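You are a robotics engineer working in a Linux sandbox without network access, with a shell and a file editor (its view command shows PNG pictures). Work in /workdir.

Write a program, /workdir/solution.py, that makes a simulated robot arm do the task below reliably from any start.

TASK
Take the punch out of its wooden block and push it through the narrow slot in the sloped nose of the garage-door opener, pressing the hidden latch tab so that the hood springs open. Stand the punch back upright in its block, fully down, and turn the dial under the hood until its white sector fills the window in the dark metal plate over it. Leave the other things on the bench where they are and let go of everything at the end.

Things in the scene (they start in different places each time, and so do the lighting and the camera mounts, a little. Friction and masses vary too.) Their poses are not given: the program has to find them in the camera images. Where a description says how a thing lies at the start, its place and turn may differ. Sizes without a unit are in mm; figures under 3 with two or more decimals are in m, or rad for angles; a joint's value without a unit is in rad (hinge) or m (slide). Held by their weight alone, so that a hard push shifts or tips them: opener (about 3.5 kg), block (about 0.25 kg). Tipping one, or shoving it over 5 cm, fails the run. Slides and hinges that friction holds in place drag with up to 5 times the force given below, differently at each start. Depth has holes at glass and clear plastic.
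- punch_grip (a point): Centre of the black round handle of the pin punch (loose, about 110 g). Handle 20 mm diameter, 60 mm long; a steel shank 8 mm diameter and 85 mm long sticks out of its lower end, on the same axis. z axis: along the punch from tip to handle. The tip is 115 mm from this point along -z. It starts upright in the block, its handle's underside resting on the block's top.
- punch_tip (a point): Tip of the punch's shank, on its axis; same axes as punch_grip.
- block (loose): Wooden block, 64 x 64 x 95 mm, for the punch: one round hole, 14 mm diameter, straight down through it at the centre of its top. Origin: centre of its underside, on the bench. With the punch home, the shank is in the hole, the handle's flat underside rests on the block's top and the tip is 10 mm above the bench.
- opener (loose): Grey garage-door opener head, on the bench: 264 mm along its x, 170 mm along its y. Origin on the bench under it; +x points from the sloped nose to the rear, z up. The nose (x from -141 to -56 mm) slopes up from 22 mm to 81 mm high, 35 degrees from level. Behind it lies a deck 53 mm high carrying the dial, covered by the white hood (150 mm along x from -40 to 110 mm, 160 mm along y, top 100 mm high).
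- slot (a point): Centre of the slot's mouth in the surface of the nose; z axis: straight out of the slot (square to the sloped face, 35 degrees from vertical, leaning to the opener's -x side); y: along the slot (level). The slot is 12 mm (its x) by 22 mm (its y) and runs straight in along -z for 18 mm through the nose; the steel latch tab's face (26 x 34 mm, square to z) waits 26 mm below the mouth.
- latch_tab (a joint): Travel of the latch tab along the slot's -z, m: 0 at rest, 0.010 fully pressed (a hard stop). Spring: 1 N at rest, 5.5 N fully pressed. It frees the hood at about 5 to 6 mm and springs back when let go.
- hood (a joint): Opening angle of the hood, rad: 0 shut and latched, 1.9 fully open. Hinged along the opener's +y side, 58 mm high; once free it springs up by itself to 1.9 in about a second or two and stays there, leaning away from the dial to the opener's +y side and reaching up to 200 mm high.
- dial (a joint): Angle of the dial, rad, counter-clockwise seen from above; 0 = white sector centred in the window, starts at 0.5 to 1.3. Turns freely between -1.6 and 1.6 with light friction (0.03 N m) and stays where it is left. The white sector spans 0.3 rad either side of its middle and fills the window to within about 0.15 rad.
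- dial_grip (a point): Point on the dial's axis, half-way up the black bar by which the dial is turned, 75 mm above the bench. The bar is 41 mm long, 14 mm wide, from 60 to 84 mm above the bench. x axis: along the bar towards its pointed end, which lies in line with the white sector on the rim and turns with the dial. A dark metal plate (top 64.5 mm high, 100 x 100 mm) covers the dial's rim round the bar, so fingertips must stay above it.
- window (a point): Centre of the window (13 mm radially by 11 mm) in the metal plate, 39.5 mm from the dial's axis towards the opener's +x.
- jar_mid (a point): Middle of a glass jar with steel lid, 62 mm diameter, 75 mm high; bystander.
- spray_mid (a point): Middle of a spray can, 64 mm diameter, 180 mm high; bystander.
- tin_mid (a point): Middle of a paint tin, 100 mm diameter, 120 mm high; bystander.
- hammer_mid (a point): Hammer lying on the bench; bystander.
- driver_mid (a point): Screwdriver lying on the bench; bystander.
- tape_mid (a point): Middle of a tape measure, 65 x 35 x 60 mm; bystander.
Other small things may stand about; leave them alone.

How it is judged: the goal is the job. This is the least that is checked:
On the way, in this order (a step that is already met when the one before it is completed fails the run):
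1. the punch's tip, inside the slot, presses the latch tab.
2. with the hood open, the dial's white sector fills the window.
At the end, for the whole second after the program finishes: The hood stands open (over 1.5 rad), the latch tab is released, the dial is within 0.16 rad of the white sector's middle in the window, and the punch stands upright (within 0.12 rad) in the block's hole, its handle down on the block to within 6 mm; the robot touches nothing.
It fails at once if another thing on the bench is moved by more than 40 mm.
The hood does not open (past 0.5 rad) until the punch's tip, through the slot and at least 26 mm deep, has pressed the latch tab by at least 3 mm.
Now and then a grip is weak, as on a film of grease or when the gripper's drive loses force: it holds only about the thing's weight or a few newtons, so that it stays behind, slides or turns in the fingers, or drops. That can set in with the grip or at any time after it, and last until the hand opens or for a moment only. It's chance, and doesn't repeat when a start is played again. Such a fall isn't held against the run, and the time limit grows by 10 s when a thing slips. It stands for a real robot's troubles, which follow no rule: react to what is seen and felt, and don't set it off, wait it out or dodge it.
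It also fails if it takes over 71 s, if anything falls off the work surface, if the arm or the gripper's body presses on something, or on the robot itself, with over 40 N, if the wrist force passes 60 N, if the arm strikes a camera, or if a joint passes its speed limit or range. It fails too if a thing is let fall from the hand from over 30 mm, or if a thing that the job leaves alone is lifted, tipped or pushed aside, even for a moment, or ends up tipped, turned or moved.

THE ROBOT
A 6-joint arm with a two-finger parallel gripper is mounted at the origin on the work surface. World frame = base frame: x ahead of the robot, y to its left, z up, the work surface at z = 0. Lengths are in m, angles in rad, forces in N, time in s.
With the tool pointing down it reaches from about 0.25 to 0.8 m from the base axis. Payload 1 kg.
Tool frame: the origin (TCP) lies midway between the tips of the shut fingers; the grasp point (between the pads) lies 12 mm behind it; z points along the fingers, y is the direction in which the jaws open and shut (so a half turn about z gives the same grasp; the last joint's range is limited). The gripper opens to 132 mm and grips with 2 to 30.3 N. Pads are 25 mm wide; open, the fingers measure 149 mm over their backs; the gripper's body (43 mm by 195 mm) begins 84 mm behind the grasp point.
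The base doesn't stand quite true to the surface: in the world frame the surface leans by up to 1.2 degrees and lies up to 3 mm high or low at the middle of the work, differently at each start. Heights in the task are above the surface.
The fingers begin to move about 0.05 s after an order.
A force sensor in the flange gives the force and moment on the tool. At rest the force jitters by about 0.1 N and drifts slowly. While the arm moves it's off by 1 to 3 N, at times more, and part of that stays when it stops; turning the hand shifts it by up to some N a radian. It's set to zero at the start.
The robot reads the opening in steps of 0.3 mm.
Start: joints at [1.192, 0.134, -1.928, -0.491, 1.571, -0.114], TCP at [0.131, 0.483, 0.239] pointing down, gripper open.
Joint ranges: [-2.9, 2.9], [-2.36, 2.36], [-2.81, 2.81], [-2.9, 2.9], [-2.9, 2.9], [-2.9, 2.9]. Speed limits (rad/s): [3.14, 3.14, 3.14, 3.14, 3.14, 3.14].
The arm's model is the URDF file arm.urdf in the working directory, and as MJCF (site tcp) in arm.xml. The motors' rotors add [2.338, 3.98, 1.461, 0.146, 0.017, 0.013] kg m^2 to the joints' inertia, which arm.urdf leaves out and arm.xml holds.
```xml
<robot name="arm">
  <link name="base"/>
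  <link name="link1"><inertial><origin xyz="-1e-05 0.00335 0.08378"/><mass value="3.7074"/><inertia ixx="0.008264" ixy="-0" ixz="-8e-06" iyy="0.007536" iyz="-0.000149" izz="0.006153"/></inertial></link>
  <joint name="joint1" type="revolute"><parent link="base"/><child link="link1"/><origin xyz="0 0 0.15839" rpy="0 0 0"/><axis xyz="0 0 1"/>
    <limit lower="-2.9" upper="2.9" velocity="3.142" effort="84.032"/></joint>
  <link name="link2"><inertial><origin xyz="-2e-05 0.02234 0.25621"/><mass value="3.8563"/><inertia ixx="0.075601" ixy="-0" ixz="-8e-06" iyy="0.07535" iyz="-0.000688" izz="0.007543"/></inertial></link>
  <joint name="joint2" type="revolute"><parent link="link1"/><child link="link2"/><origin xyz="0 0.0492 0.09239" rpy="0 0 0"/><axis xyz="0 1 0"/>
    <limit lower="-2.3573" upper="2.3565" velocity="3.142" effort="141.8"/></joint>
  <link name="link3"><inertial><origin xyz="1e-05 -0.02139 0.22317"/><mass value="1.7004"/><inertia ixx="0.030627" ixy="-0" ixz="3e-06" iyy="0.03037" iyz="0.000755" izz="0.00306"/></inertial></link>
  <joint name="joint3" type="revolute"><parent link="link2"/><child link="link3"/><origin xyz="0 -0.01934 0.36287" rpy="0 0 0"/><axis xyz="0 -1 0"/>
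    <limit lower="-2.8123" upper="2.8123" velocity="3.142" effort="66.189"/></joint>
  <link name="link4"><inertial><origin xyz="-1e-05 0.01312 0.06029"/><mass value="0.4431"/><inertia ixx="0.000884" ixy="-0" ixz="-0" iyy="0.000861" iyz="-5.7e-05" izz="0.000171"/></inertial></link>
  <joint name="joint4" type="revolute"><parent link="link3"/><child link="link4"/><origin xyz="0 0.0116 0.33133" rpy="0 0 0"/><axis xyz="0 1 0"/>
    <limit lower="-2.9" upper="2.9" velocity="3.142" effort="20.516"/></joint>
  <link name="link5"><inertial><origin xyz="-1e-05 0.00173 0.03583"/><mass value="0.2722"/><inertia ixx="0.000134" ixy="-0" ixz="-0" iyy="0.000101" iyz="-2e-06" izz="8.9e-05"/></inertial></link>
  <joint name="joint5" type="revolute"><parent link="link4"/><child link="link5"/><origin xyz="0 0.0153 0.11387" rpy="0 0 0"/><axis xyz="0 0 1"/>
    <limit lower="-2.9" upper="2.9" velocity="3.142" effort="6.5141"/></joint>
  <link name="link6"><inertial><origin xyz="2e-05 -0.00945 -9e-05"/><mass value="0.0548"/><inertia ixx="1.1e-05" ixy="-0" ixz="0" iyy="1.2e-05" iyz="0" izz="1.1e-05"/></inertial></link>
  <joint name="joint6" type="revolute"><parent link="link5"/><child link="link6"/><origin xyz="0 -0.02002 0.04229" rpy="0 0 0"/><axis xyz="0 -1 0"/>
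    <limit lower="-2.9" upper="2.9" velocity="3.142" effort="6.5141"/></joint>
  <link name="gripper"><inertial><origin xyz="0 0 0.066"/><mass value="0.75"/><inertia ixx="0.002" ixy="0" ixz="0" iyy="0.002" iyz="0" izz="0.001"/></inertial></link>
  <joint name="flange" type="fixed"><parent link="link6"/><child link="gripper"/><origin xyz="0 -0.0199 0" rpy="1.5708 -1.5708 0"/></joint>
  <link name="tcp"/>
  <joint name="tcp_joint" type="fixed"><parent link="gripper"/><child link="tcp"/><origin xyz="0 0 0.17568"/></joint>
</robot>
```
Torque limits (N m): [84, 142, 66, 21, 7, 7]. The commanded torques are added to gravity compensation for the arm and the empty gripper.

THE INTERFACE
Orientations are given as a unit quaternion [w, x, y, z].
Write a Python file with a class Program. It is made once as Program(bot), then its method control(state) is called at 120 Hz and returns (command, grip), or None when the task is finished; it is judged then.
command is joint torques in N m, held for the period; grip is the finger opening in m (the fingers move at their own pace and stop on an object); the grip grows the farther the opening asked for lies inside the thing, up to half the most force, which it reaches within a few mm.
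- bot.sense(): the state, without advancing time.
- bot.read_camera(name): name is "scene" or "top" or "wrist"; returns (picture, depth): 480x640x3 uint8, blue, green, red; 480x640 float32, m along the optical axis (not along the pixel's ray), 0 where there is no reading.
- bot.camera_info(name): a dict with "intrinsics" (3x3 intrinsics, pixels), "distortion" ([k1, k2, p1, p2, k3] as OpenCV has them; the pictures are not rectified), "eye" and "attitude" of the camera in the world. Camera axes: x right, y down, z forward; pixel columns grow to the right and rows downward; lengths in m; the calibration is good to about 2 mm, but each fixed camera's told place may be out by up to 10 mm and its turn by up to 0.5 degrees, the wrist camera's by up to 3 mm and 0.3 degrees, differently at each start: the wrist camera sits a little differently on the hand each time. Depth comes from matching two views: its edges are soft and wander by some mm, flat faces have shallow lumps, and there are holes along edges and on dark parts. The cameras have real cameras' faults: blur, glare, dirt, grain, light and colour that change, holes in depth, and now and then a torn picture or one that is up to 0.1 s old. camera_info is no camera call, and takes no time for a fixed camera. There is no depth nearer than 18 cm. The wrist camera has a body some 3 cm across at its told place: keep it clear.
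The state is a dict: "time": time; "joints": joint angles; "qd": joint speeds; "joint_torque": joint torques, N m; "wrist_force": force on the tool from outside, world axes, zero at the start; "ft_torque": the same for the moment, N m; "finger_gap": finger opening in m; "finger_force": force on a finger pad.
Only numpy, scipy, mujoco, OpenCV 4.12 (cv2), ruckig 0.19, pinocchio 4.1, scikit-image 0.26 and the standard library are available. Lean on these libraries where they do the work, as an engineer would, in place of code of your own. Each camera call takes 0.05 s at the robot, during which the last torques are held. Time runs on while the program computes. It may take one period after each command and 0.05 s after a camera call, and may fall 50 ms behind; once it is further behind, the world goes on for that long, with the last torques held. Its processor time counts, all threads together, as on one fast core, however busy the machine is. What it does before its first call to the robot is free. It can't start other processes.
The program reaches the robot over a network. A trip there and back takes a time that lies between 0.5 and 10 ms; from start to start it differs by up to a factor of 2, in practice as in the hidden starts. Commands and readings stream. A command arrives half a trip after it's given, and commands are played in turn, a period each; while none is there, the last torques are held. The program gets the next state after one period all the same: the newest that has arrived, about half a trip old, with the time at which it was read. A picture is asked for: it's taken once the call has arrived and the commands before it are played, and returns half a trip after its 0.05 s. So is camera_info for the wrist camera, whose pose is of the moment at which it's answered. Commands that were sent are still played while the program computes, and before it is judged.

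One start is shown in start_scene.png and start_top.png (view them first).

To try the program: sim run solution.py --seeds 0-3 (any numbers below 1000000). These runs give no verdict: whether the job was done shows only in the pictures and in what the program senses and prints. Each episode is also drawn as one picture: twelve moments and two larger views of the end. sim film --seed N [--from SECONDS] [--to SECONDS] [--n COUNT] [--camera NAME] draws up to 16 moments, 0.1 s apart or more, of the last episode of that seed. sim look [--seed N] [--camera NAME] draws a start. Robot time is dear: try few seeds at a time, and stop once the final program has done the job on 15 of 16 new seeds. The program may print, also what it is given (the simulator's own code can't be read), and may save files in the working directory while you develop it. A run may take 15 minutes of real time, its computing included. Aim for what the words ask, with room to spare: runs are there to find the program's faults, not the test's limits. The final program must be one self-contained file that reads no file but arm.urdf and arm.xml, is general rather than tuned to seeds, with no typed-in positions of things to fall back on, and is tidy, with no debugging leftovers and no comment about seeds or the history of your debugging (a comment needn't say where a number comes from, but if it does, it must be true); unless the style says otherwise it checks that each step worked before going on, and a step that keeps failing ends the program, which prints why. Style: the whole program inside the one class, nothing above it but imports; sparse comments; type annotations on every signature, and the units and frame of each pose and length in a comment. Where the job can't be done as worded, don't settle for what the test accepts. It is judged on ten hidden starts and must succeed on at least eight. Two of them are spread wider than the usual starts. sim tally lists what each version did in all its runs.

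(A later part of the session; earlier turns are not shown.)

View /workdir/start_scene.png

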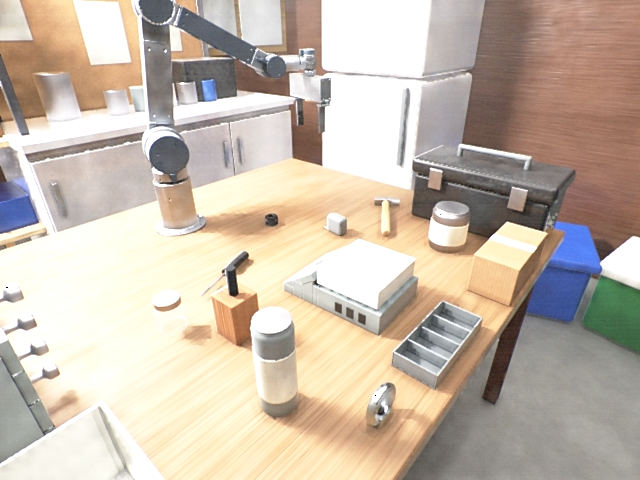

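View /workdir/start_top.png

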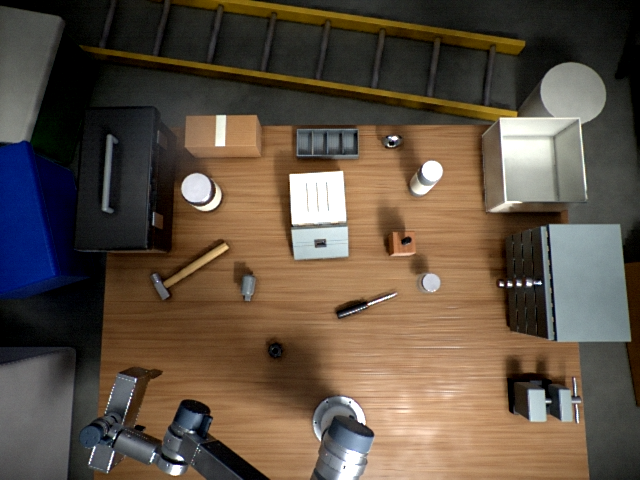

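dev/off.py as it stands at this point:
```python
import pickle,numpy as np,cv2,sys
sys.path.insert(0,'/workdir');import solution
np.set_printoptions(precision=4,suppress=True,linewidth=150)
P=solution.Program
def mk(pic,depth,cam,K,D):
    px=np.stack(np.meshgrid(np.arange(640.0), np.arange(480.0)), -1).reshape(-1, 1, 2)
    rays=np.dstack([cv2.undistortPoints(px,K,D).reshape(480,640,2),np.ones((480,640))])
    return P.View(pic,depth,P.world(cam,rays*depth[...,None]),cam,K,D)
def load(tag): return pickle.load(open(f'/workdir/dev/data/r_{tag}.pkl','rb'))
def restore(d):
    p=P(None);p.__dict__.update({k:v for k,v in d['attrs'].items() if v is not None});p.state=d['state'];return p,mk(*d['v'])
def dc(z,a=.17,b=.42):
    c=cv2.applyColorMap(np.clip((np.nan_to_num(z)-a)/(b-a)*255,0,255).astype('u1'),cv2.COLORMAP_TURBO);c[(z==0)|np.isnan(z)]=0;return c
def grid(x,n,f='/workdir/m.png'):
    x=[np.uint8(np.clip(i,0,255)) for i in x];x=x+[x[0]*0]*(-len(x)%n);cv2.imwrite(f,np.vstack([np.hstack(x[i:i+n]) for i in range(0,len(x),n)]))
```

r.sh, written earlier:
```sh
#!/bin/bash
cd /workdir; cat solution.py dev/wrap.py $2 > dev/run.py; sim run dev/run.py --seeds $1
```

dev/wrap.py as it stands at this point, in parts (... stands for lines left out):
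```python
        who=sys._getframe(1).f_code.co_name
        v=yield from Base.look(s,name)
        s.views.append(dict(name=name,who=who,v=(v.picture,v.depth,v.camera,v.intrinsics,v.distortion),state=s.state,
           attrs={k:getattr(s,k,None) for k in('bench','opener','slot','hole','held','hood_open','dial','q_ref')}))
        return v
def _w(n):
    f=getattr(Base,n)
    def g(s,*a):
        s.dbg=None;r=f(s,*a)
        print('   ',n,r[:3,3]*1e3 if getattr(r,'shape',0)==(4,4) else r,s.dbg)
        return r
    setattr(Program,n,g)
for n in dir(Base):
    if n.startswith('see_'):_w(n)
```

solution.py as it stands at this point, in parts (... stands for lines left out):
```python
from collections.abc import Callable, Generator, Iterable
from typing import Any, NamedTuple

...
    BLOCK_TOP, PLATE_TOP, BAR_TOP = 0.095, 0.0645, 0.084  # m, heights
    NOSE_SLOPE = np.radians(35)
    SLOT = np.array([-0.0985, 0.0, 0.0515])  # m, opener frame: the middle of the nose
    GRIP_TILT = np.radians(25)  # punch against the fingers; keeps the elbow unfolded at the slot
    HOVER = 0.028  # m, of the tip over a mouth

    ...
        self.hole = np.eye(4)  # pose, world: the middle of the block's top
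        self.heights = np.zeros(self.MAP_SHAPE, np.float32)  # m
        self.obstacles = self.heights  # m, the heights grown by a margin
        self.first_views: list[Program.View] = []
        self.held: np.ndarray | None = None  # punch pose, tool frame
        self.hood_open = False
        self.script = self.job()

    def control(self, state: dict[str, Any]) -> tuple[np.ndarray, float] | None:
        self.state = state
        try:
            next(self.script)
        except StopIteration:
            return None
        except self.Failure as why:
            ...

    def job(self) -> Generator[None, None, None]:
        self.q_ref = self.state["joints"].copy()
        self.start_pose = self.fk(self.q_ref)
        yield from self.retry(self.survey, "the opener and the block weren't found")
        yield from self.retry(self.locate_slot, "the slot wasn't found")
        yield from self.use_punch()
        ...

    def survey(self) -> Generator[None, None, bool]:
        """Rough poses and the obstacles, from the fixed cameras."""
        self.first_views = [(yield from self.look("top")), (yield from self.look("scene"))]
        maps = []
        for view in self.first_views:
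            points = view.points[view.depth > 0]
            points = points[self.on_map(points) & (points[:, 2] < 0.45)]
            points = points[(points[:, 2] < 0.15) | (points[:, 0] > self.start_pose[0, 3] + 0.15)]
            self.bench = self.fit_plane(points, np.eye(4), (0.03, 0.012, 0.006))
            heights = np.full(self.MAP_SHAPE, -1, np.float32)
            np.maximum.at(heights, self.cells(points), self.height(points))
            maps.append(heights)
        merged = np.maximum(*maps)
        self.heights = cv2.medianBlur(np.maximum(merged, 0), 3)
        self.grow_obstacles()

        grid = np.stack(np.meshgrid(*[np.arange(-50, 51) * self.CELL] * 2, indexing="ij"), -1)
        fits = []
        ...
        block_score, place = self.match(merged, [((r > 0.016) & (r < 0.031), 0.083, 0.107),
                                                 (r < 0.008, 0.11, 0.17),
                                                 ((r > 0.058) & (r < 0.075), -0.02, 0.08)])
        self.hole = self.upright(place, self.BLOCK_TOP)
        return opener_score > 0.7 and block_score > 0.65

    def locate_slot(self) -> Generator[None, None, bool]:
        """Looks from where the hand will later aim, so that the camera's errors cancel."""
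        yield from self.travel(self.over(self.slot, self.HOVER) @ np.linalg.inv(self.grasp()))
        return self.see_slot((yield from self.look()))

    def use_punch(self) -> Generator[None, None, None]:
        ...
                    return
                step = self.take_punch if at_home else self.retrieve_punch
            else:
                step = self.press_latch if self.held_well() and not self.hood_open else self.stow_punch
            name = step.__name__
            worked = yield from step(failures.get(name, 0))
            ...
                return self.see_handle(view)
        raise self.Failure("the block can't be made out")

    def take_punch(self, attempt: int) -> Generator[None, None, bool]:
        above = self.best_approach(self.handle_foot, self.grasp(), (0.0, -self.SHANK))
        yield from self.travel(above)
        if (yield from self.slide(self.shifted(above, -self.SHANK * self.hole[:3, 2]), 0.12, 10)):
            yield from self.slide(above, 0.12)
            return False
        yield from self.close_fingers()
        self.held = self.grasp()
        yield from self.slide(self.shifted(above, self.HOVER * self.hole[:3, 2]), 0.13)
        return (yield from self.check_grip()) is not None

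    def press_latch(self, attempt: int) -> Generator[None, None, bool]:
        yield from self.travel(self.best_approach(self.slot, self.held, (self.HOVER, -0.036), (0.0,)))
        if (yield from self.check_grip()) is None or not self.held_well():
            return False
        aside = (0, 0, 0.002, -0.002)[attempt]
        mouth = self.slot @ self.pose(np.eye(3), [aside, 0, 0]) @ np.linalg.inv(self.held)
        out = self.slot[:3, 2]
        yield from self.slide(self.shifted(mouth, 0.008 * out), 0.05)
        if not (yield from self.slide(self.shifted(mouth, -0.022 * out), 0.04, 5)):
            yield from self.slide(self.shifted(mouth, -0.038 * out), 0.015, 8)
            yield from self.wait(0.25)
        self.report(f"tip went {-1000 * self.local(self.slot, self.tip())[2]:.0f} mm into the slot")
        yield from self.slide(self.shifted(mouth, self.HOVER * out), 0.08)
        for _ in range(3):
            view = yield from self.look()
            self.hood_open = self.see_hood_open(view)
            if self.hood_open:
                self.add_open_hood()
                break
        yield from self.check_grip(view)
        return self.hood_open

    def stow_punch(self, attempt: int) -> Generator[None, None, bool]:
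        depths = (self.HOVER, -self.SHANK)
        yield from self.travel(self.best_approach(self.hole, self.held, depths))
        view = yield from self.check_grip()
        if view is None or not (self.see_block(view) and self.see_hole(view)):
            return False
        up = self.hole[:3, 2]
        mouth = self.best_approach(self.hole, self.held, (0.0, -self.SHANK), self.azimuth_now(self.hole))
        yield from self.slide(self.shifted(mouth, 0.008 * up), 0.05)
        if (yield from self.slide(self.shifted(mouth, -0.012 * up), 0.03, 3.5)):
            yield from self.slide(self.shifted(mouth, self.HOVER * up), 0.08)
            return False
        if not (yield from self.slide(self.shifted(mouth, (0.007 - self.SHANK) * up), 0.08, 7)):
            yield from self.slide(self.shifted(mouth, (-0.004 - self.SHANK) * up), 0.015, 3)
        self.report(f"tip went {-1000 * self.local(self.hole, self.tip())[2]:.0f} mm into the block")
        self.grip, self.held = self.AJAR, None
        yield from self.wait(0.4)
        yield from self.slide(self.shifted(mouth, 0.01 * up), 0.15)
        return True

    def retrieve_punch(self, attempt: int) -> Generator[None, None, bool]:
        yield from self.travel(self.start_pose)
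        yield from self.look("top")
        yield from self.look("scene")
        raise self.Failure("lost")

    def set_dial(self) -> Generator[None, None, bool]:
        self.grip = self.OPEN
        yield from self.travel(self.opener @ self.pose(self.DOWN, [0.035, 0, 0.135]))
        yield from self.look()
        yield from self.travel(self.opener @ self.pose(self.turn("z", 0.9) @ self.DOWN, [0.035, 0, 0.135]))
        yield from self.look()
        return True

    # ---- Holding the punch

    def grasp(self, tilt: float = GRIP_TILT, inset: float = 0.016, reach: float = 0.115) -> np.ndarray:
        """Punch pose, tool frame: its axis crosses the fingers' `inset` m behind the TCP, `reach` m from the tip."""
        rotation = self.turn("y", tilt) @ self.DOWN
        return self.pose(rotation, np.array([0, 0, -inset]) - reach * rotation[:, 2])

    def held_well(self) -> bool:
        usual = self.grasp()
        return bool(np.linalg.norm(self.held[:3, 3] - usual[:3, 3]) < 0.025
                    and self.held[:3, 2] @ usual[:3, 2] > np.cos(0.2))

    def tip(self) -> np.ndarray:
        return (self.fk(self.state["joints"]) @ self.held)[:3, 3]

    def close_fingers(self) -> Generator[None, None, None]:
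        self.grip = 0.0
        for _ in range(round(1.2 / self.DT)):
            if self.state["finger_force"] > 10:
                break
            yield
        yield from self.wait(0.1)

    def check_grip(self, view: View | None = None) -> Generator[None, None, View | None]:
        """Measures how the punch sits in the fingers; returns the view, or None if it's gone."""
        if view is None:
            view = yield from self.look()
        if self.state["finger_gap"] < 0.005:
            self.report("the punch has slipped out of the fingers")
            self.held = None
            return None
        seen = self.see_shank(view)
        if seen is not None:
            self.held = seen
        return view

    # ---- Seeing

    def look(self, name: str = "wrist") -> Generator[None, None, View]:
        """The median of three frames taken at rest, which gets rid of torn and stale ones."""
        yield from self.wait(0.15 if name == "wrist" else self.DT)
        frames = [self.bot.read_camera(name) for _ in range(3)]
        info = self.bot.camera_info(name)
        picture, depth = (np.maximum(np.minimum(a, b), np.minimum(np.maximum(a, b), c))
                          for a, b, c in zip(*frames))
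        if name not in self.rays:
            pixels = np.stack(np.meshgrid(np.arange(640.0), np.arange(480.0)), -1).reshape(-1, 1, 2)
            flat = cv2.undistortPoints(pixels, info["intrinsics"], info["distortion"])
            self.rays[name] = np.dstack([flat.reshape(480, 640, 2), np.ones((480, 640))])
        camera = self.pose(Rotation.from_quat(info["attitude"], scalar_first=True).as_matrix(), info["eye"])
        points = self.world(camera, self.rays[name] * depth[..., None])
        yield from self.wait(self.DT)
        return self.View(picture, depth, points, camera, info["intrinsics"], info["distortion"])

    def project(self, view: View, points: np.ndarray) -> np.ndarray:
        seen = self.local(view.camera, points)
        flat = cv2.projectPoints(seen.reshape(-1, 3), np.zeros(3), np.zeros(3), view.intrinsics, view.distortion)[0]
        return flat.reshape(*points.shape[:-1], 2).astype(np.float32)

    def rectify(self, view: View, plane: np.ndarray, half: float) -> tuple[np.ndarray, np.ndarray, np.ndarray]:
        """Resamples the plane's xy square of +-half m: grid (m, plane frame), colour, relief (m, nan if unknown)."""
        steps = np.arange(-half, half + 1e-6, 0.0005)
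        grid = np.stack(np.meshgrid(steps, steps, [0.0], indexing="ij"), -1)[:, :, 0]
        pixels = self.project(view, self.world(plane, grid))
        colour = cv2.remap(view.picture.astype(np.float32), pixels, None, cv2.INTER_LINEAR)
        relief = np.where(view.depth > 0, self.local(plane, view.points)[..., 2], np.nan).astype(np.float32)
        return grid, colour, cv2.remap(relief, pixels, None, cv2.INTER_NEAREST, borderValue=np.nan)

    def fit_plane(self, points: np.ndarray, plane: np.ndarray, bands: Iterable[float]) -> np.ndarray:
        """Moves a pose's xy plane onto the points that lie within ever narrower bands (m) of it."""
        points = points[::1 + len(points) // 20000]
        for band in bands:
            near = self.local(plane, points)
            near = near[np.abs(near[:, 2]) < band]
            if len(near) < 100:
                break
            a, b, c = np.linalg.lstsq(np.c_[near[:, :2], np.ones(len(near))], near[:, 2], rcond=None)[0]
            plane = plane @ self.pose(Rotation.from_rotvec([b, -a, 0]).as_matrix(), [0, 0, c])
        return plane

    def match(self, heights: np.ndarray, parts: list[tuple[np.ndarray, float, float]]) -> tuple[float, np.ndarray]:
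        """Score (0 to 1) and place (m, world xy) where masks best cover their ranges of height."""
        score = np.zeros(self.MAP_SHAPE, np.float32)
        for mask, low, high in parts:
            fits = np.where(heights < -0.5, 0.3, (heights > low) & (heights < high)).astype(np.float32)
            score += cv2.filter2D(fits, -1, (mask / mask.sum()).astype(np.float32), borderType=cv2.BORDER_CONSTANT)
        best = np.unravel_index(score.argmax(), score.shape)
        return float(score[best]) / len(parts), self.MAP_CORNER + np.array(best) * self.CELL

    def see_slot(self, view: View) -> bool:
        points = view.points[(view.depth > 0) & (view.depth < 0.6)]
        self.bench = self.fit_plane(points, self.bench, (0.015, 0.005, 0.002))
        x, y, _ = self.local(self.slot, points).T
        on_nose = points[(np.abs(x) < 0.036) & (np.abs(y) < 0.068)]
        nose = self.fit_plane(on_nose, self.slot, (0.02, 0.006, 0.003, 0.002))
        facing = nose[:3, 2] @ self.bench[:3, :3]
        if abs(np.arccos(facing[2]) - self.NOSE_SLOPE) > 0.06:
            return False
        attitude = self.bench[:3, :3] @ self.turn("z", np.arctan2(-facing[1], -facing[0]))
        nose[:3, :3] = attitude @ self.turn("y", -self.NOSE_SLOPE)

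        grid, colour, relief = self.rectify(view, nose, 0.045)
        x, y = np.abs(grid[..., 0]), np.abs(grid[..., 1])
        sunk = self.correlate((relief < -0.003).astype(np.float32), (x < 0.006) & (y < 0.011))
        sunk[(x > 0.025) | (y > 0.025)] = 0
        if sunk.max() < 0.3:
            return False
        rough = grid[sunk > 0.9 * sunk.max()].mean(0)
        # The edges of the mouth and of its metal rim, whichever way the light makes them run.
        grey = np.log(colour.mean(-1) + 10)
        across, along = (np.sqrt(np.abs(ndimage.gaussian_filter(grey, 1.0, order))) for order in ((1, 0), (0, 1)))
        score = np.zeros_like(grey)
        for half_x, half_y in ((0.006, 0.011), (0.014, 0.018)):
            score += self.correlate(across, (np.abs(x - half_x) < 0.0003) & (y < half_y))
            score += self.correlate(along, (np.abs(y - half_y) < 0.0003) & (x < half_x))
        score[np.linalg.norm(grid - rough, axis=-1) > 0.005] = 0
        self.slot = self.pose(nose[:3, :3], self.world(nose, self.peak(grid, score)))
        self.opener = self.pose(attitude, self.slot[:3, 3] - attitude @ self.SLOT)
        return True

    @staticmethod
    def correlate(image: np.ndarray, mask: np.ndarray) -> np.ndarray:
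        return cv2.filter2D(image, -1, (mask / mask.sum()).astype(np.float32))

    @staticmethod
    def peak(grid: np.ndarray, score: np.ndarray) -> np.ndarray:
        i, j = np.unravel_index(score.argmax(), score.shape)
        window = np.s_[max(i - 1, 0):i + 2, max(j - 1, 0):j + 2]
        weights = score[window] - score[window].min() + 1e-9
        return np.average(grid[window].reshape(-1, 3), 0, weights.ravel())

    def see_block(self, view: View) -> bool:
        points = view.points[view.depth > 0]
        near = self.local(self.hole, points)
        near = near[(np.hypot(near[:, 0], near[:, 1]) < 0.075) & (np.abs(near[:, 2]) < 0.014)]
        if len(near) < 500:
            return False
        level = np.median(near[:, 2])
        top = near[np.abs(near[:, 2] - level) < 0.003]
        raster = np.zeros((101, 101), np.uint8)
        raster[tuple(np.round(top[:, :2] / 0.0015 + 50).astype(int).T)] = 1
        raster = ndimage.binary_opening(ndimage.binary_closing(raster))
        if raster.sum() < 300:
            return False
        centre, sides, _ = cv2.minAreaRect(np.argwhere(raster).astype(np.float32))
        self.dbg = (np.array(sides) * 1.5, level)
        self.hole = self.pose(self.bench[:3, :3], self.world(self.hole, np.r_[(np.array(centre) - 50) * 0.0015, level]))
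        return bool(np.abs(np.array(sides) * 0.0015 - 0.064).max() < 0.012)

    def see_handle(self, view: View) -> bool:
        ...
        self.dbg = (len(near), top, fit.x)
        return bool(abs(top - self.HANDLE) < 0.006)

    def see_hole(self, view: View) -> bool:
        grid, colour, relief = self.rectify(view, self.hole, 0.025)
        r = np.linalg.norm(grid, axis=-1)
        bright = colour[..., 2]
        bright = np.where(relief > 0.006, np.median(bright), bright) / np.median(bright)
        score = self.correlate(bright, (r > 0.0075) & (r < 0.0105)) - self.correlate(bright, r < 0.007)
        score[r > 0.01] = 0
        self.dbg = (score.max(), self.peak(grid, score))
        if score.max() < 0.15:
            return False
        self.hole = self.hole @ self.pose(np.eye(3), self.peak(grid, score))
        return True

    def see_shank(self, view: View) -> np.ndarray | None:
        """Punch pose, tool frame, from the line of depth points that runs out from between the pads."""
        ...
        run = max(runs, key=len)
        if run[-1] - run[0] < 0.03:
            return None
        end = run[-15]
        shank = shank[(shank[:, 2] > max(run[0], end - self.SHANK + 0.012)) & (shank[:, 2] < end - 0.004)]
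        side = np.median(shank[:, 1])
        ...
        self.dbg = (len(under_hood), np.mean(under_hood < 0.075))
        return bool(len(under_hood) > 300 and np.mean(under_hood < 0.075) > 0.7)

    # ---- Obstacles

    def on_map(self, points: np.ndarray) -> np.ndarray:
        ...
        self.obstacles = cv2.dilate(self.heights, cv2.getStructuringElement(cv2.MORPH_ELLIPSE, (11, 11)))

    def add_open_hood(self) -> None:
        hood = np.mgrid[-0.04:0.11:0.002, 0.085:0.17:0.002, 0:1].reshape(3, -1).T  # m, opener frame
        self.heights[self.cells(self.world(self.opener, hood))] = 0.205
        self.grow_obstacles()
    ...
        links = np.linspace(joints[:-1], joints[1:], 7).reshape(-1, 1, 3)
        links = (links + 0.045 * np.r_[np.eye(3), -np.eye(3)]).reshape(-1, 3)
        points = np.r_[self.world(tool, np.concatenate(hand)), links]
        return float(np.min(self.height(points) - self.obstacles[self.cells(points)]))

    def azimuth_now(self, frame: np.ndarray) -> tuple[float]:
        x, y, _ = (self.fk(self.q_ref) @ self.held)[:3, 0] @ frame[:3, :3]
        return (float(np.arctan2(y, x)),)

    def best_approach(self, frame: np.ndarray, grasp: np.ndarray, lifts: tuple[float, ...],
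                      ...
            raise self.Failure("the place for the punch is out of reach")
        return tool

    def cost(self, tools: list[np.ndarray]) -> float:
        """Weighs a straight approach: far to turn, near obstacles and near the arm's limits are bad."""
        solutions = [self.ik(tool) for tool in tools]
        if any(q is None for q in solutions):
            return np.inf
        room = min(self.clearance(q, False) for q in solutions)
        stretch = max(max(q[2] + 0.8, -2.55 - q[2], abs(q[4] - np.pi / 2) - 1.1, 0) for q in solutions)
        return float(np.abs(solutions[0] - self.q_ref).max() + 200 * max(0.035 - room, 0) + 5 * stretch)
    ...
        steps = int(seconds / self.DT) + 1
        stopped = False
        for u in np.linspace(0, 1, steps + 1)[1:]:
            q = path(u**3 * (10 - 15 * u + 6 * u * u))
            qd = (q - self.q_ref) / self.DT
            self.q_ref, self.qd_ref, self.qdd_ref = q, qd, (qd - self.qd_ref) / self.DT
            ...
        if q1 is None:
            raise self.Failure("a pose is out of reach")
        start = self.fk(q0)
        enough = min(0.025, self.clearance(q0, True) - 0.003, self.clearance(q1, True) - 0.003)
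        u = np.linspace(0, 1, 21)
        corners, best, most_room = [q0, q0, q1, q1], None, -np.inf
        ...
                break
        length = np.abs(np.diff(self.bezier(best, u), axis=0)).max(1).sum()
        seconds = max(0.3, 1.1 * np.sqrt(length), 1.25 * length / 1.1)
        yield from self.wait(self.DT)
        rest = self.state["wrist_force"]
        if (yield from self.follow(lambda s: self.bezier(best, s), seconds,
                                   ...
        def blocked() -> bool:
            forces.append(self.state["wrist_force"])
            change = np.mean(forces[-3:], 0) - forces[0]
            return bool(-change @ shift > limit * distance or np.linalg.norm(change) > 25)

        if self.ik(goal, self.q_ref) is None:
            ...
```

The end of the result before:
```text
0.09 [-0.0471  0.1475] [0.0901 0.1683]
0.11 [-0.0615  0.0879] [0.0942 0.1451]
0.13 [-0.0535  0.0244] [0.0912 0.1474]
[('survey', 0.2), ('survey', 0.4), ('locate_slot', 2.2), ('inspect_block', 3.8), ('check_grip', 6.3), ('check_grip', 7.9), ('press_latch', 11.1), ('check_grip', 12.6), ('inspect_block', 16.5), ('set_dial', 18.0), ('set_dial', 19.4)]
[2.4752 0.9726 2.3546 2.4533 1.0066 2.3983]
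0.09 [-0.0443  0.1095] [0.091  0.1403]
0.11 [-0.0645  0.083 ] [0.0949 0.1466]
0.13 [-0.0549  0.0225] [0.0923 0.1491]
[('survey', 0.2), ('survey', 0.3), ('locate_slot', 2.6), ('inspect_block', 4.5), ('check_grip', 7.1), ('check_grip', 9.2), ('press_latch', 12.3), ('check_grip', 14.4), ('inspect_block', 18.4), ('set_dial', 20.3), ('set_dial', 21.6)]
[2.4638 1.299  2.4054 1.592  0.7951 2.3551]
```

```bash
cd /workdir; cat > dev/ed1.py <<'E'
s=open('solution.py').read()
def between(a,b,new):
    global s
    i=s.index(a);j=s.index(b,i);s=s[:i]+new+s[j:]
def rep(a,b):
    global s
    assert s.count(a)==1,(a,s.count(a));s=s.replace(a,b)
rep("    GRIP_TILT =","    DIAL = np.array([0.035, 0.0, PLATE_TOP])  # m, opener frame: the middle of the plate\n    GRIP_TILT =")
rep("        self.hood_open = False\n","""        self.handle_foot = np.eye(4)  # pose, world: the underside of the standing handle
        self.last_seen = np.zeros(3)  # m, world: where the punch was last known to be
        self.camera_shift = np.zeros(3)  # m, tool frame: what the wrist camera adds to true places
        self.grip_trusted = False
        self.hood_open = False
""")
rep("""        self.heights = cv2.medianBlur(np.maximum(merged, 0), 3)
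        self.grow_obstacles()
""","")
rep("""        self.hole = self.upright(place, self.BLOCK_TOP)
""","""        self.hole = self.upright(place, self.BLOCK_TOP)

        self.heights = cv2.medianBlur(np.maximum(merged, 0), 3)
        by_handle = self.cells(place + grid[r < 0.04])
        self.heights[by_handle] = np.minimum(self.heights[by_handle], self.BLOCK_TOP)
        self.grow_obstacles()
""")
rep("""        self.first_views = [(yield from self.look("top")), (yield from self.look("scene"))]
        maps = []
        for view in self.first_views:
""","""        maps = []
        for name in ("top", "scene"):
            view = yield from self.look(name)
""")
rep("        self.first_views: list[Program.View] = []\n","")
rep("        self.start_pose = self.fk(self.q_ref)\n","")
rep("self.start_pose[0, 3] + 0.15)]","self.fk(self.q_ref)[0, 3] + 0.15)]  # not the arm")
rep("self.press_latch if self.held_well() and not","self.press_latch if self.grip_trusted and not")
between("    def take_punch","    # ---- Holding",'''    def take_punch(self, attempt: int) -> Generator[None, None, bool]:
        up = self.hole[:3, 2]
        above = self.best_approach(self.handle_foot, self.grasp(), (0.0, -self.SHANK))
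        yield from self.travel(above)
        if (yield from self.slide(self.shifted(above, -self.SHANK * up), 0.11, 8)):
            yield from self.slide(above, 0.12)
            return False
        yield from self.close_fingers()
        self.held, self.grip_trusted = self.grasp(), True
        yield from self.slide(self.shifted(above, self.HOVER * up), 0.12)
        self.check_grip((yield from self.look()), 0.009)
        if self.held is not None and self.grip_trusted:
            self.camera_shift[1] = self.held[1, 3]
        return self.held is not None and self.grip_trusted

    def press_latch(self, attempt: int) -> Generator[None, None, bool]:
        yield from self.travel(self.best_approach(self.slot, self.held, (self.HOVER, -0.036), [0.0]))
        if (yield from self.aim(self.slot)) is None or not self.grip_trusted:
            return False
        out = self.slot[:3, 2]
        depth = 0.0365 if attempt else 0.0345  # m; the tab lets go at 0.032 and stops at 0.036
        for aside in (0.0, 0.002, -0.002):  # m, across the slot
            mouth = self.slot @ self.pose(np.eye(3), [aside, 0, 0]) @ np.linalg.inv(self.held)
            yield from self.slide(self.shifted(mouth, 0.008 * out), 0.05)
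            jammed = yield from self.slide(self.shifted(mouth, -0.021 * out), 0.03, 5)
            if not jammed:
                yield from self.slide(self.shifted(mouth, -depth * out), 0.014, 8)
                yield from self.wait(0.2)
            self.report(f"the tip went {-1000 * self.local(self.slot, self.tip())[2]:.0f} mm into the slot")
            yield from self.slide(self.shifted(mouth, self.HOVER * out), 0.08)
            view = yield from self.look()
            self.check_grip(view)
            if not jammed or self.held is None or not self.grip_trusted:
                break
        if not self.see_hood_open(view):
            yield from self.wait(1.0)
            view = yield from self.look()
        self.hood_open = self.see_hood_open(view)
        if self.hood_open:
            self.add_open_hood()
        else:
            self.grip_trusted = False
        return self.hood_open

    def stow_punch(self, attempt: int) -> Generator[None, None, bool]:
        if self.see_tip_under(self.hole):
            yield from self.slide(self.over(self.hole, self.HOVER, self.azimuth(self.hole))
                                  @ np.linalg.inv(self.held), 0.08)
        yield from self.travel(self.best_approach(self.hole, self.held, (self.HOVER, -self.SHANK)))
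        view = yield from self.aim(self.hole)
        if view is None or not self.see_block(view):
            return False
        self.see_hole(view)
        up = self.hole[:3, 2]
        aside = (0.0, 0.0, 0.004, -0.004)[attempt]  # m, in the plane of the pads
        mouth = (self.over(self.hole, 0, self.azimuth(self.hole)) @ self.pose(np.eye(3), [aside, 0, 0])
                 @ np.linalg.inv(self.held))
        yield from self.slide(self.shifted(mouth, 0.008 * up), 0.05)
        if (yield from self.slide(self.shifted(mouth, -0.012 * up), 0.025, 4.5)):
            yield from self.slide(self.shifted(mouth, self.HOVER * up), 0.08)
            return False
        if not (yield from self.slide(self.shifted(mouth, (0.007 - self.SHANK) * up), 0.07, 6)):
            yield from self.slide(self.shifted(mouth, (-0.003 - self.SHANK) * up), 0.012, 4)
        self.report(f"the tip went {-1000 * self.local(self.hole, self.tip())[2]:.0f} mm into the block")
        self.grip, self.held, self.last_seen = self.AJAR, None, self.hole[:3, 3]
        yield from self.wait(0.4)
        yield from self.slide(self.shifted(mouth, 0.01 * up), 0.14)
        return True

    def retrieve_punch(self, attempt: int) -> Generator[None, None, bool]:
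        """Picks up a punch that has fallen, or has stayed behind in the slot."""
        punch = yield from self.search()
        if punch is None:
            return False
        view = yield from self.look_down(self.world(punch, np.array([0, 0, 0.08])), 0.15)
        punch = self.see_punch(view, self.world(punch, np.array([0, 0, 0.115])))
        plan = None if punch is None else self.plan_pickup(punch, view)
        if plan is None:
            self.report("no way to get the fingers round the punch")
            return False
        tool, self.grip = plan
        above = self.shifted(tool, -0.06 * tool[:3, 2])
        yield from self.travel(above)
        if not (yield from self.slide(self.shifted(tool, -0.012 * tool[:3, 2]), 0.06, 6)):
            if (yield from self.slide(self.shifted(tool, 0.002 * tool[:3, 2]), 0.014, 4)):
                yield from self.slide(self.shifted(self.fk(self.q_ref), [0, 0, 0.001]), 0.02)
            yield from self.close_fingers()
        if not 0.016 < self.state["finger_gap"] < 0.024:
            self.grip = plan[1]
            yield from self.wait(0.3)
            yield from self.slide(above, 0.1)
            return False
        tool = self.fk(self.q_ref)
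        seen = np.linalg.inv(tool) @ punch
        tip = [seen[0, 3], self.camera_shift[1], seen[2, 3]]
        self.held = self.pose(self.turn("y", np.arctan2(-seen[0, 2], -seen[2, 2])) @ self.DOWN, tip)
        self.grip_trusted = False
        sunk = self.see_tip_under(self.slot) or self.see_tip_under(self.hole)
        yield from self.slide(self.shifted(tool, 0.07 * (punch if sunk else self.bench)[:3, 2]), 0.08)
        self.check_grip((yield from self.look()))
        return self.held is not None

    def search(self) -> Generator[None, None, np.ndarray | None]:
        """Looks over the bench, nearest first, and returns the pose of the loose punch."""
        self.grip = self.OPEN
        here = self.last_seen[:2]
        places = [r * np.array([np.cos(a), np.sin(a)]) for r in (0.33, 0.62) for a in (-0.65, 0.0, 0.65)]
        for place in [here, *sorted(places, key=lambda p: np.linalg.norm(p - here))]:
            punch = self.see_punch((yield from self.look_down(self.upright(place, 0)[:3, 3], 0.27)))
            if punch is not None:
                self.last_seen = self.world(punch, np.array([0, 0, 0.115]))
                return punch
        return None

    def look_down(self, point: np.ndarray, lift: float) -> Generator[None, None, View]:
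        """Looks at a point from the nearest free pose at least `lift` m over it."""
        bearing = np.arctan2(point[1], point[0])
        options = []
        for extra in (0.0, 0.05, 0.1):
            for yaw in (0.0, -1.2, 1.2):
                rotation = self.turn("z", bearing + yaw) @ self.turn("y", -0.15) @ self.DOWN
                for back in (0.03, 0.12):
                    tool = self.pose(rotation, point + [0, 0, lift + extra] - back * rotation[:, 0])
                    options.append((self.cost([tool], True) + 15 * (extra + back), tool))
        cost, tool = min(options, key=lambda option: option[0])
        if np.isfinite(cost):
            yield from self.travel(tool)
        return (yield from self.look())

    def plan_pickup(self, punch: np.ndarray, view: View) -> tuple[np.ndarray, float] | None:
        """Tool pose and finger opening (m). The hand leans over the handle so that it can stand the punch up."""
        axis = punch[:3, 2] @ self.bench[:3, :3]
        lean, heading = np.arccos(axis[2]), np.arctan2(-axis[1], -axis[0])
        points = view.points[view.depth > 0]
        near = self.local(punch, points)
        others = points[(np.linalg.norm(near - [0, 0, 0.115], axis=1) < 0.12) & (self.height(points) > 0.006)
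                        & ((np.hypot(near[:, 0], near[:, 1]) > 0.0135) | (near[:, 2] > 0.15))][::2]
        options = []
        for slant, skew, reach in itertools.product((0.7, 0.55, 0.35), (0, -0.15, 0.15, -0.3, 0.3),
                                                    (0.106, 0.096, 0.12, 0.134)):
            tilt = max(lean - slant, self.GRIP_TILT)
            rotation = self.bench[:3, :3] @ self.turn("z", heading + skew) @ self.turn("y", tilt - lean) @ self.DOWN
            centre = self.world(punch, np.array([0, 0, reach]))
            room = max(self.height(centre), 0.01) - 0.0125 * abs(np.sin(tilt - lean))
            tool = self.pose(rotation, centre + min(room / np.cos(tilt - lean), 0.014) * rotation[:, 2])
            cost = self.cost([self.shifted(tool, -0.06 * rotation[:, 2]), tool])
            cost += 15 * max(tilt - 0.9, 0) + 10 * abs(skew) + 50 * abs(reach - 0.106)
            x, y, z = self.local(tool, others).T
            y = y[(np.abs(x) < 0.015) & (z < 0.002)]
            for gap, side in ((0.04, 0.0), (0.032, 0.0), (0.032, 0.004), (0.032, -0.004)):
                in_the_way = np.sum(np.abs(y - side) < gap / 2 + 0.011)
                options.append((cost + 0.3 * in_the_way + 100 * (0.04 - gap + abs(side)), gap,
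                                self.shifted(tool, (side - self.camera_shift[1]) * rotation[:, 1])))
        cost, gap, tool = min(options, key=lambda option: option[0])
        self.dbg = (cost, gap, lean, heading)
        return (tool, gap) if cost < 20 else None

    def set_dial(self) -> Generator[None, None, bool]:
        plate = self.pose(self.opener[:3, :3], self.world(self.opener, self.DIAL))

        def hand(angle: float, lift: float) -> np.ndarray:
            """Tool pose `lift` m over the middle of the plate with the jaws square to the bar."""
            return plate @ self.pose(self.turn("z", angle) @ self.DOWN, [0, 0, lift]) @ self.pose(
                np.eye(3), -self.camera_shift)

        self.grip = self.OPEN
        yield from self.travel(hand(0, 0.08))
        first = self.see_dial((yield from self.look()), plate)
        if first is None:
            return False
        plate, angle, filled = first
        if filled and abs(angle) < 0.08:
            return True

        # Seen from two sides, the plate shows how far the camera sits from its told place.
        yield from self.slide(hand(angle, 0.08), 0.1)
        second = self.see_dial((yield from self.look()), plate)
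        if second is None:
            return False
        if abs(angle) > 0.4:
            spread = (hand(angle, 0) - hand(0, 0))[:2, :2]
            self.camera_shift[:2] = np.clip(np.linalg.solve(spread, (second[0] - plate)[:2, 3]), -0.006, 0.006)
        plate = self.shifted(second[0], -hand(angle, 0)[:3, :3] @ self.camera_shift)
        plate = self.shifted(plate, np.zeros(3))
        angle = (angle + second[1]) / 2
        self.report(f"the dial stands at {angle:.2f} rad {self.camera_shift}")

        def hand(angle: float, lift: float) -> np.ndarray:
            return plate @ self.pose(self.turn("z", angle) @ self.DOWN, [0, 0, lift])

        # The top of the bar is felt for, so that the fingertips stay clear of the plate.
        bar = self.BAR_TOP - self.PLATE_TOP
        self.grip = 0.0
        yield from self.slide(hand(angle, bar + 0.011), 0.05)
        touched = yield from self.slide(hand(angle, bar - 0.009), 0.012, 4)
        top = self.local(plate, self.fk(self.state["joints"])[:3, 3])[2]
        self.dbg = top - bar
        self.report(f"top {top - bar:.4f}")
        yield from self.slide(hand(angle, top + 0.005), 0.03)
        if touched:
            self.grip = 0.036
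            yield from self.wait(0.4)
            if not (yield from self.slide(hand(angle, top - 0.014), 0.035, 6)):
                yield from self.close_fingers()
                yield from self.slide(hand(0, top - 0.014), 0.05)
                yield from self.wait(0.15)
                self.grip = 0.036
                yield from self.wait(0.35)
        yield from self.slide(self.shifted(self.fk(self.q_ref), 0.03 * plate[:3, 2]), 0.08)
        self.grip = self.OPEN
        yield from self.slide(hand(0, 0.08), 0.06)
        last = self.see_dial((yield from self.look()), plate)
        return last is not None and last[2] and abs(last[1]) < 0.08

''')
rep("from collections.abc","import itertools\nfrom collections.abc")
between("    def grasp(","    def tip(",'''    def grasp(self) -> np.ndarray:
        """The usual punch pose, tool frame: the handle's middle lies 0.016 m behind the TCP."""
        rotation = self.turn("y", self.GRIP_TILT) @ self.DOWN
        return self.pose(rotation, np.array([0, 0, -0.016]) - (self.SHANK + self.HANDLE / 2) * rotation[:, 2])

    def see_tip_under(self, mouth: np.ndarray) -> bool:
        x, y, z = self.local(mouth, self.tip())
        return bool(np.hypot(x, y) < 0.015 and z < 0.012)

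''')
s=s.replace('see_tip_under','tip_is_in')
between("    def check_grip(","    # ---- Seeing",'''    def check_grip(self, view: View, tolerance: float = 0.02) -> None:
        """Measures how the punch sits in the fingers; distrusts the grip if the tip is `tolerance` m off."""
        seen = self.see_shank(view)
        if self.state["finger_gap"] < 0.005:
            self.report("the punch has slipped out of the fingers")
            self.held = None
            return
        if seen is not None:
            self.held = seen
        off = np.linalg.norm((self.held - self.grasp())[[0, 2], 3])
        if self.grip_trusted and (seen is None or off > tolerance):
            self.report("the punch has moved in the fingers")
            self.grip_trusted = False

    def aim(self, mouth: np.ndarray) -> Generator[None, None, View | None]:
        """Hovers the tip over a mouth until it's seen where it was expected; None if the punch is gone."""
        for last_look in (False, False, True):
            expected = self.held[:3, 3]
            view = yield from self.look()
            self.check_grip(view)
            if self.held is None:
                return None
            if last_look or np.linalg.norm(self.held[:3, 3] - expected) < 0.006:
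                return view
            yield from self.slide(self.best_approach(mouth, self.held, (self.HOVER,), [self.azimuth(mouth)]), 0.08)

''')
rep("""        self.state = state
        try:""","""        self.state = state
        if self.held is not None and state["finger_gap"] > 0.016:
            self.last_seen = self.world(self.fk(state["joints"]) @ self.held, np.array([0, 0, 0.09]))
        try:""")
between("    def project(","    def rectify(",'''    def project(self, view: View, points: np.ndarray) -> np.ndarray:
        """Pixels (column, row) of points; cv2.projectPoints is too slow for this many."""
        seen = self.local(view.camera, points)
        x, y = np.moveaxis(np.clip(seen[..., :2] / np.maximum(seen[..., 2:], 0.01), -1.2, 1.2), -1, 0)
        k1, k2, p1, p2, k3 = view.distortion
        r2 = x * x + y * y
        radial = 1 + r2 * (k1 + r2 * (k2 + r2 * k3)) + 2 * (p1 * y + p2 * x)
        flat = np.stack([x * radial + p2 * r2, y * radial + p1 * r2], -1)
        return (flat * np.diag(view.intrinsics)[:2] + view.intrinsics[:2, 2]).astype(np.float32)

''')
rep("end = run[-15]","end = run[-8]")
rep("    def see_hole(self, view: View) -> bool:\n",'    def see_hole(self, view: View) -> None:\n        """Refines the middle of the block by its dark hole, if that shows."""\n')
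rep("""        if score.max() < 0.15:
            return False
        self.hole = self.hole @ self.pose(np.eye(3), self.peak(grid, score))
        return True
""","""        if score.max() > 0.2:
            self.hole = self.hole @ self.pose(np.eye(3), self.peak(grid, score))
""")
rep("score[r > 0.01] = 0","score[r > 0.006] = 0")
rep("    # ---- Obstacles",'''    def see_dial(self, view: View, plate: np.ndarray) -> tuple[np.ndarray, float, bool] | None:
        """Pose of the plate's middle, the bar's angle, and whether white fills the window."""
        grid, _, relief = self.rectify(view, plate, 0.07)
        square = np.abs(grid).max(-1)
        on_plate = relief[(square > 0.03) & (square < 0.042) & np.isfinite(relief)]
        if len(on_plate) < 1000:
            return None
        plate = self.over(plate, np.median(on_plate))
        grid, _, relief = self.rectify(view, plate, 0.07)
        flat = (np.abs(relief) < 0.0025).astype(np.float32)
        inside, outside = (np.abs(square - 0.048) < 0.0021), (np.abs(square - 0.0525) < 0.0021)
        score = self.correlate(flat, inside) - self.correlate(flat, outside)
        score[square > 0.012] = 0
        plate = plate @ self.pose(np.eye(3), self.peak(grid, score))

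        near = self.local(plate, view.points[view.depth > 0])
        bar = near[(np.hypot(near[:, 0], near[:, 1]) < 0.028)
                   & (np.abs(near[:, 2] - self.BAR_TOP + self.PLATE_TOP) < 0.003), :2]
        if score.max() < 0.4 or len(bar) < 200:
            return None
        (xx, xy), (_, yy) = np.cov(bar.T)
        angle = np.arctan2(2 * xy, xx - yy) / 2
        angle += np.pi * (angle < -1.0)

        grid, colour, _ = self.rectify(view, self.over(plate, -0.005), 0.046)
        x, y, grey = grid[..., 0] - 0.0395, np.abs(grid[..., 1]), colour.mean(-1)
        metal = np.median(grey[(np.abs(x) < 0.005) & (y > 0.012) & (y < 0.03)])
        white = np.mean(grey[(np.abs(x) < 0.0035) & (y < 0.0035)] > metal + 20)
        self.dbg = (score.max(), len(bar), bar.mean(0), metal, np.percentile(grey[(np.abs(x) < 0.0035) & (y < 0.0035)], [5, 50]))
        return plate, float(angle), bool(white > 0.85)

    def see_punch(self, view: View, near: np.ndarray | None = None) -> np.ndarray | None:
        """Pose of the loose punch: a random search that starts on dark things that are new, or `near` a point."""
        grey = cv2.blur(view.picture.mean(-1), (3, 3))
        dark = grey < 0.6 * np.median(grey)
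        starts = view.points[dark & (view.depth > 0)]
        if near is None:
            before = cv2.dilate(self.heights, np.ones((3, 3), np.uint8))[self.cells(starts)]
            starts = starts[self.on_map(starts) & (self.height(starts) > before + 0.008) & (self.height(starts) < 0.19)]
        else:
            starts = starts[(np.linalg.norm(starts - near, axis=1) < 0.04) & (self.height(starts) > 0.008)]
        if len(starts) < 30:
            return None
        starts = starts[np.unique(np.round(starts / 0.005), axis=0, return_index=True)[1]]
        random = np.random.default_rng(0)
        centres = starts[random.integers(len(starts), size=4000)] - [0, 0, 0.009]
        axes = random.normal(size=centres.shape) * [1, 1, 0.7] * (self.height(centres)[:, None] > [-1, -1, 0.02])
        for spread in (1.0, 0.8, 0.6, 0.4, 0.3, 0.2, 0.1, 0.05):
            axes /= np.linalg.norm(axes, axis=1, keepdims=True)
            scores = self.punch_likeness(view, dark, centres, axes)
            best = np.argsort(-scores)[:int(5 + 100 * spread)]
            score, centre, axis = scores[best[0]], centres[best[0]], axes[best[0]]
            centres, axes = np.tile(centres[best], (15, 1)), np.tile(axes[best], (15, 1))
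            noise = spread * random.normal(size=(len(axes), 7)) * (np.arange(len(axes)) >= len(best))[:, None]
            centres = centres + 0.002 * noise[:, :3] + 0.012 * noise[:, 3:4] * axes
            axes = (axes + 0.08 * noise[:, 4:]) * np.where(noise[:, :1] > 1, -1, 1)
        self.dbg = (score, centre, axis, len(starts))
        if score < 0.55:
            return None
        rotation = Rotation.align_vectors([axis], [[0, 0, 1]])[0].as_matrix()
        return self.pose(rotation, centre - (self.SHANK + self.HANDLE / 2) * axis)

    def punch_likeness(self, view: View, dark: np.ndarray, centres: np.ndarray, axes: np.ndarray) -> np.ndarray:
        """Scores (0 to 1) handle centres and axes: a surface where the punch's would be, and none round it."""
        along = np.array([26, 13, 0, -13, -26, -38, -52, -66, -80, -94, -110, 35, -121]) / 1000  # m, from the centre
        radius = np.where(np.abs(along) < 0.036, 0.01, 0.004)[:, None]  # m
        core = centres[:, None] + along[:, None] * axes[:, None]
        side = np.cross(axes, view.camera[:3, 3] - centres)[:, None]
        side /= np.linalg.norm(side, axis=-1, keepdims=True)
        front = np.cross(side, axes[:, None])

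        def compare(points: np.ndarray) -> tuple[np.ndarray, np.ndarray, np.ndarray]:
            """How far behind the points the seen surface lies (m), if that is known, and if it's dark."""
            column, row = np.moveaxis(np.round(self.project(view, points)).astype(int), -1, 0)
            at = np.clip(row, 0, 479), np.clip(column, 0, 639)
            known = (view.depth[at] > 0) & (at[0] == row) & (at[1] == column)
            return view.depth[at] - self.local(view.camera, points)[..., 2], known, dark[at]

        behind, known, is_dark = compare(core + 0.9 * radius * front)
        solid = np.where(known, 1 / (1 + (behind / 0.003)**2), 0.3)
        score = solid[:, :11] * np.where(along[:11] > -0.03, 0.3 + 0.7 * is_dark[:, :11], 1)
        for sign in (-1, 1):
            behind, known, _ = compare(core + 0.9 * radius * front + sign * (radius + 0.003) * side)
            score *= np.where(known, np.clip(np.abs(behind) / (1.5 * radius.T), 0.1, 1), 0.85)[:, :11]
        return score.mean(1) * (1 - 0.6 * solid[:, 11]) * (1 - 0.3 * solid[:, 12])

    # ---- Obstacles''')
rep("np.mgrid[-0.04:0.11:0.002, 0.085:0.17:0.002, 0:1]","np.mgrid[-0.06:0.11:0.002, 0.1:0.17:0.002, 0:1]")
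rep("""        return float(np.min(self.height(points) - self.obstacles[self.cells(points)]))

    def azimuth_now(self, frame: np.ndarray) -> tuple[float]:
""","""        below = self.obstacles[self.cells(points)]
        if self.held is None:
            below[np.linalg.norm(points[:, :2] - self.hole[:2, 3], axis=1) < 0.035] = self.BLOCK_TOP + self.HANDLE
        by_base = np.hypot(points[:, 0], points[:, 1]).min() - 0.09
        return float(min(np.min(self.height(points) - below), by_base))

    def azimuth(self, frame: np.ndarray) -> float:
""")
rep("return (float(np.arctan2(y, x)),)","return float(np.arctan2(y, x))")
rep("def cost(self, tools: list[np.ndarray])","def cost(self, tools: list[np.ndarray], whole_hand: bool = False)")
rep("self.clearance(q, False) for q in solutions","self.clearance(q, whole_hand) for q in solutions")
between("        enough = min(0.025","        yield from self.wait(self.DT)\n        rest",'''        ends = [(start[:3, 3], self.clearance(q0, True)), (goal[:3, 3], self.clearance(q1, True))]

        def spare(q: np.ndarray) -> float:
            """Clearance (m) beyond 0.025, or beyond what can be had this close to an end."""
            place = self.fk(q)[:3, 3]
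            wanted = min(0.025, *(room - 0.003 + 0.3 * np.linalg.norm(place - end) for end, room in ends))
            return self.clearance(q, True) - wanted

        u = np.linspace(0, 1, 21)
        corners = [q0, q0, q1, q1]
        best, most_room = list(corners), -np.inf
        for lift in np.arange(0, 0.31, 0.03):
            level = max(start[2, 3], goal[2, 3]) + lift
            for i, end in ((1, start), (2, goal)):
                raised = self.ik(self.shifted(end, [0, 0, min(level - end[2, 3], 3 * lift)]), corners[i])
                corners[i] = corners[i] if raised is None else raised
            room = min(spare(q) for q in self.bezier(corners, u))
            if room > most_room:
                best, most_room = list(corners), room
            if room >= 0:
                break
        timed = self.bezier(best, self.ease(u))
        speed, acceleration = (np.abs(np.diff(timed, n, axis=0)).max() * 20**n for n in (1, 2))
        seconds = max(0.3, speed / 2.0, np.sqrt(acceleration / 6.0))  # at most 2 rad/s and 6 rad/s^2
''')
rep("q = path(u**3 * (10 - 15 * u + 6 * u * u))","q = path(self.ease(u))")
rep("    @staticmethod\n    def bezier","""    @staticmethod
    def ease(u: np.ndarray | float) -> np.ndarray | float:
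        return u**3 * (10 - 15 * u + 6 * u * u)

    @staticmethod
    def bezier""")
rep("return bool(-change @ shift > limit * distance or","return bool(-change @ shift > limit * max(distance, 0.001) or")
open('solution.py','w').write(s)
E
python dev/ed1.py
python - <<'E'
s=open('/workdir/dev/wrap.py').read()
s=s.replace("print('   ',n,r[:3,3]*1e3 if getattr(r,'shape',0)==(4,4) else r,s.dbg)","""f_=lambda r:tuple(map(f_,r)) if isinstance(r,tuple) else (r[:3,3]*1e3).round(1) if getattr(r,'shape',0)==(4,4) else round(float(r),4) if isinstance(r,(float,np.floating)) else r
        print('   ',n,str((f_(r),f_(s.dbg))).replace('array',''))""").replace("n.startswith('see_')","n.startswith(('see_','plan_'))").replace("'dial','q_ref'","'heights','obstacles','camera_shift','q_ref'").replace("{k:getattr(s,k,None) for","{k:__import__('copy').copy(getattr(s,k,None)) for")
open('/workdir/dev/wrap.py','w').write(s)
E
cat > dev/o4.py <<'E'
from off import *
for tag in (39066,36744):
    V,L=load(tag)
    for d in V[-2:]:
        p,v=restore(d);r=p.see_dial(v,p.pose(p.opener[:3,:3],p.world(p.opener,p.DIAL)));print(p.local(p.opener,r[0][:3,3]),r[1:],p.dbg)
E
python dev/o4.py && dev/r.sh 3-5
```

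```text
[0.0354 0.0001 0.0649] (0.9034202106492556, False) (np.float32(0.7954944), 1485, array([ 0.0004, -0.0002]), np.float32(63.104168), array([30.6597, 34.5711]))
[ 0.0325 -0.0013  0.065 ] (0.9343791053816237, False) (np.float32(0.8234416), 1396, array([-0.0004,  0.    ]), np.float32(62.126305), array([30.7067, 35.7736]))
[0.0344 0.0009 0.0657] (0.9716724454764082, False) (np.float32(0.8869254), 1459, array([ 0.0004, -0.0001]), np.float32(81.22136), array([58.5755, 66.3148]))
[ 0.0344 -0.0009  0.0657] (0.9727866581317346, False) (np.float32(0.90869296), 1438, array([-0.    ,  0.0005]), np.float32(93.893234), array([74.3932, 80.9609]))
seed 3: ran (15.75 s, 0.6 s of it while the program computed)
  peaks (forces smoothed over 0.04 s; joint_speed as a share of its limit): {'wrist_N': 15.08, 'joint_speed': 0.65}
  printed:
    TAG 37529
        see_slot (True, None)
        see_block (True, (([64.9899, 64.4713]), 0.003))
        see_handle (True, (2417, 0.0603, ([-0.0007, -0.0011])))
        see_shank (([48.4, -2.3, 86.5]), (1061.0, 0.0372, 0.1151, 0.4403))
      7.8 s: take_punch worked
        see_shank (([55.5, -2.2, 84.8]), (1178.0, 0.0383, 0.1168, 0.4976))
        see_shank (([54.9, -2.2, 83.2]), (1060.0, 0.0382, 0.1151, 0.502))
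     12.7 s: the tip went 31 mm into the slot
        see_shank (([56.1, -2.5, 89.7]), (1084.0, 0.0406, 0.1214, 0.5121))
        see_hood_open (True, (7170, 1.0))
        see_hood_open (True, (7170, 1.0))
     13.7 s: press_latch worked
    Giving up at 14.4 s: the hand ran into something
seed 4: ran (15.9 s, 0.64 s of it while the program computed)
  peaks (forces smoothed over 0.04 s; joint_speed as a share of its limit): {'wrist_N': 11.07, 'joint_speed': 0.67}
  printed:
    TAG 40257
        see_slot (True, None)
        see_block (True, (([65.1299, 64.2026]), -0.0117))
        see_handle (True, (2083, 0.0605, ([0.0005, 0.0011])))
        see_shank (([48.7, -2.6, 87.2]), (1084.0, 0.0371, 0.116, 0.4302))
      7.5 s: take_punch worked
        see_shank (([63.4, -1.5, 78.8]), (1312.0, 0.039, 0.1157, 0.58))
        see_shank (([63.5, -1.6, 78.9]), (1196.0, 0.0398, 0.1158, 0.58))
     12.8 s: the tip went 34 mm into the slot
        see_shank (([63.9, -1.6, 79.5]), (1166.0, 0.0392, 0.1165, 0.58))
        see_hood_open (True, (2864, 1.0))
        see_hood_open (True, (2864, 1.0))
     13.9 s: press_latch worked
    Giving up at 14.6 s: the hand ran into something
seed 5: ran (15.21 s, 0.59 s of it while the program computed)
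  peaks (forces smoothed over 0.04 s; joint_speed as a share of its limit): {'wrist_N': 15.14, 'joint_speed': 0.65}
  printed:
    TAG 37682
        see_slot (True, None)
        see_block (True, (([65.341 , 64.8265]), -0.0084))
        see_handle (True, (2010, 0.0601, ([-0.0007,  0.0003])))
        see_shank (([46.9, -1.8, 86.9]), (1013.0, 0.0374, 0.1149, 0.42))
      7.1 s: take_punch worked
        see_shank (([55.2, -2.1, 85.7]), (1211.0, 0.0382, 0.1174, 0.5037))
        see_shank (([54.6, -2. , 84.7]), (1117.0, 0.0379, 0.1163, 0.5016))
     12.2 s: the tip went 34 mm into the slot
        see_shank (([53.4, -2.1, 84.6]), (1083.0, 0.0379, 0.1157, 0.48))
        see_hood_open (True, (7269, 1.0))
        see_hood_open (True, (7269, 1.0))
     13.3 s: press_latch worked
    Giving up at 13.9 s: the hand ran into something
seed 3 drawn, picture: /workdir/pics/film_8_3.png
seed 4 drawn, picture: /workdir/pics/film_8_4.png
seed 5 drawn, picture: /workdir/pics/film_8_5.png
3 run
```

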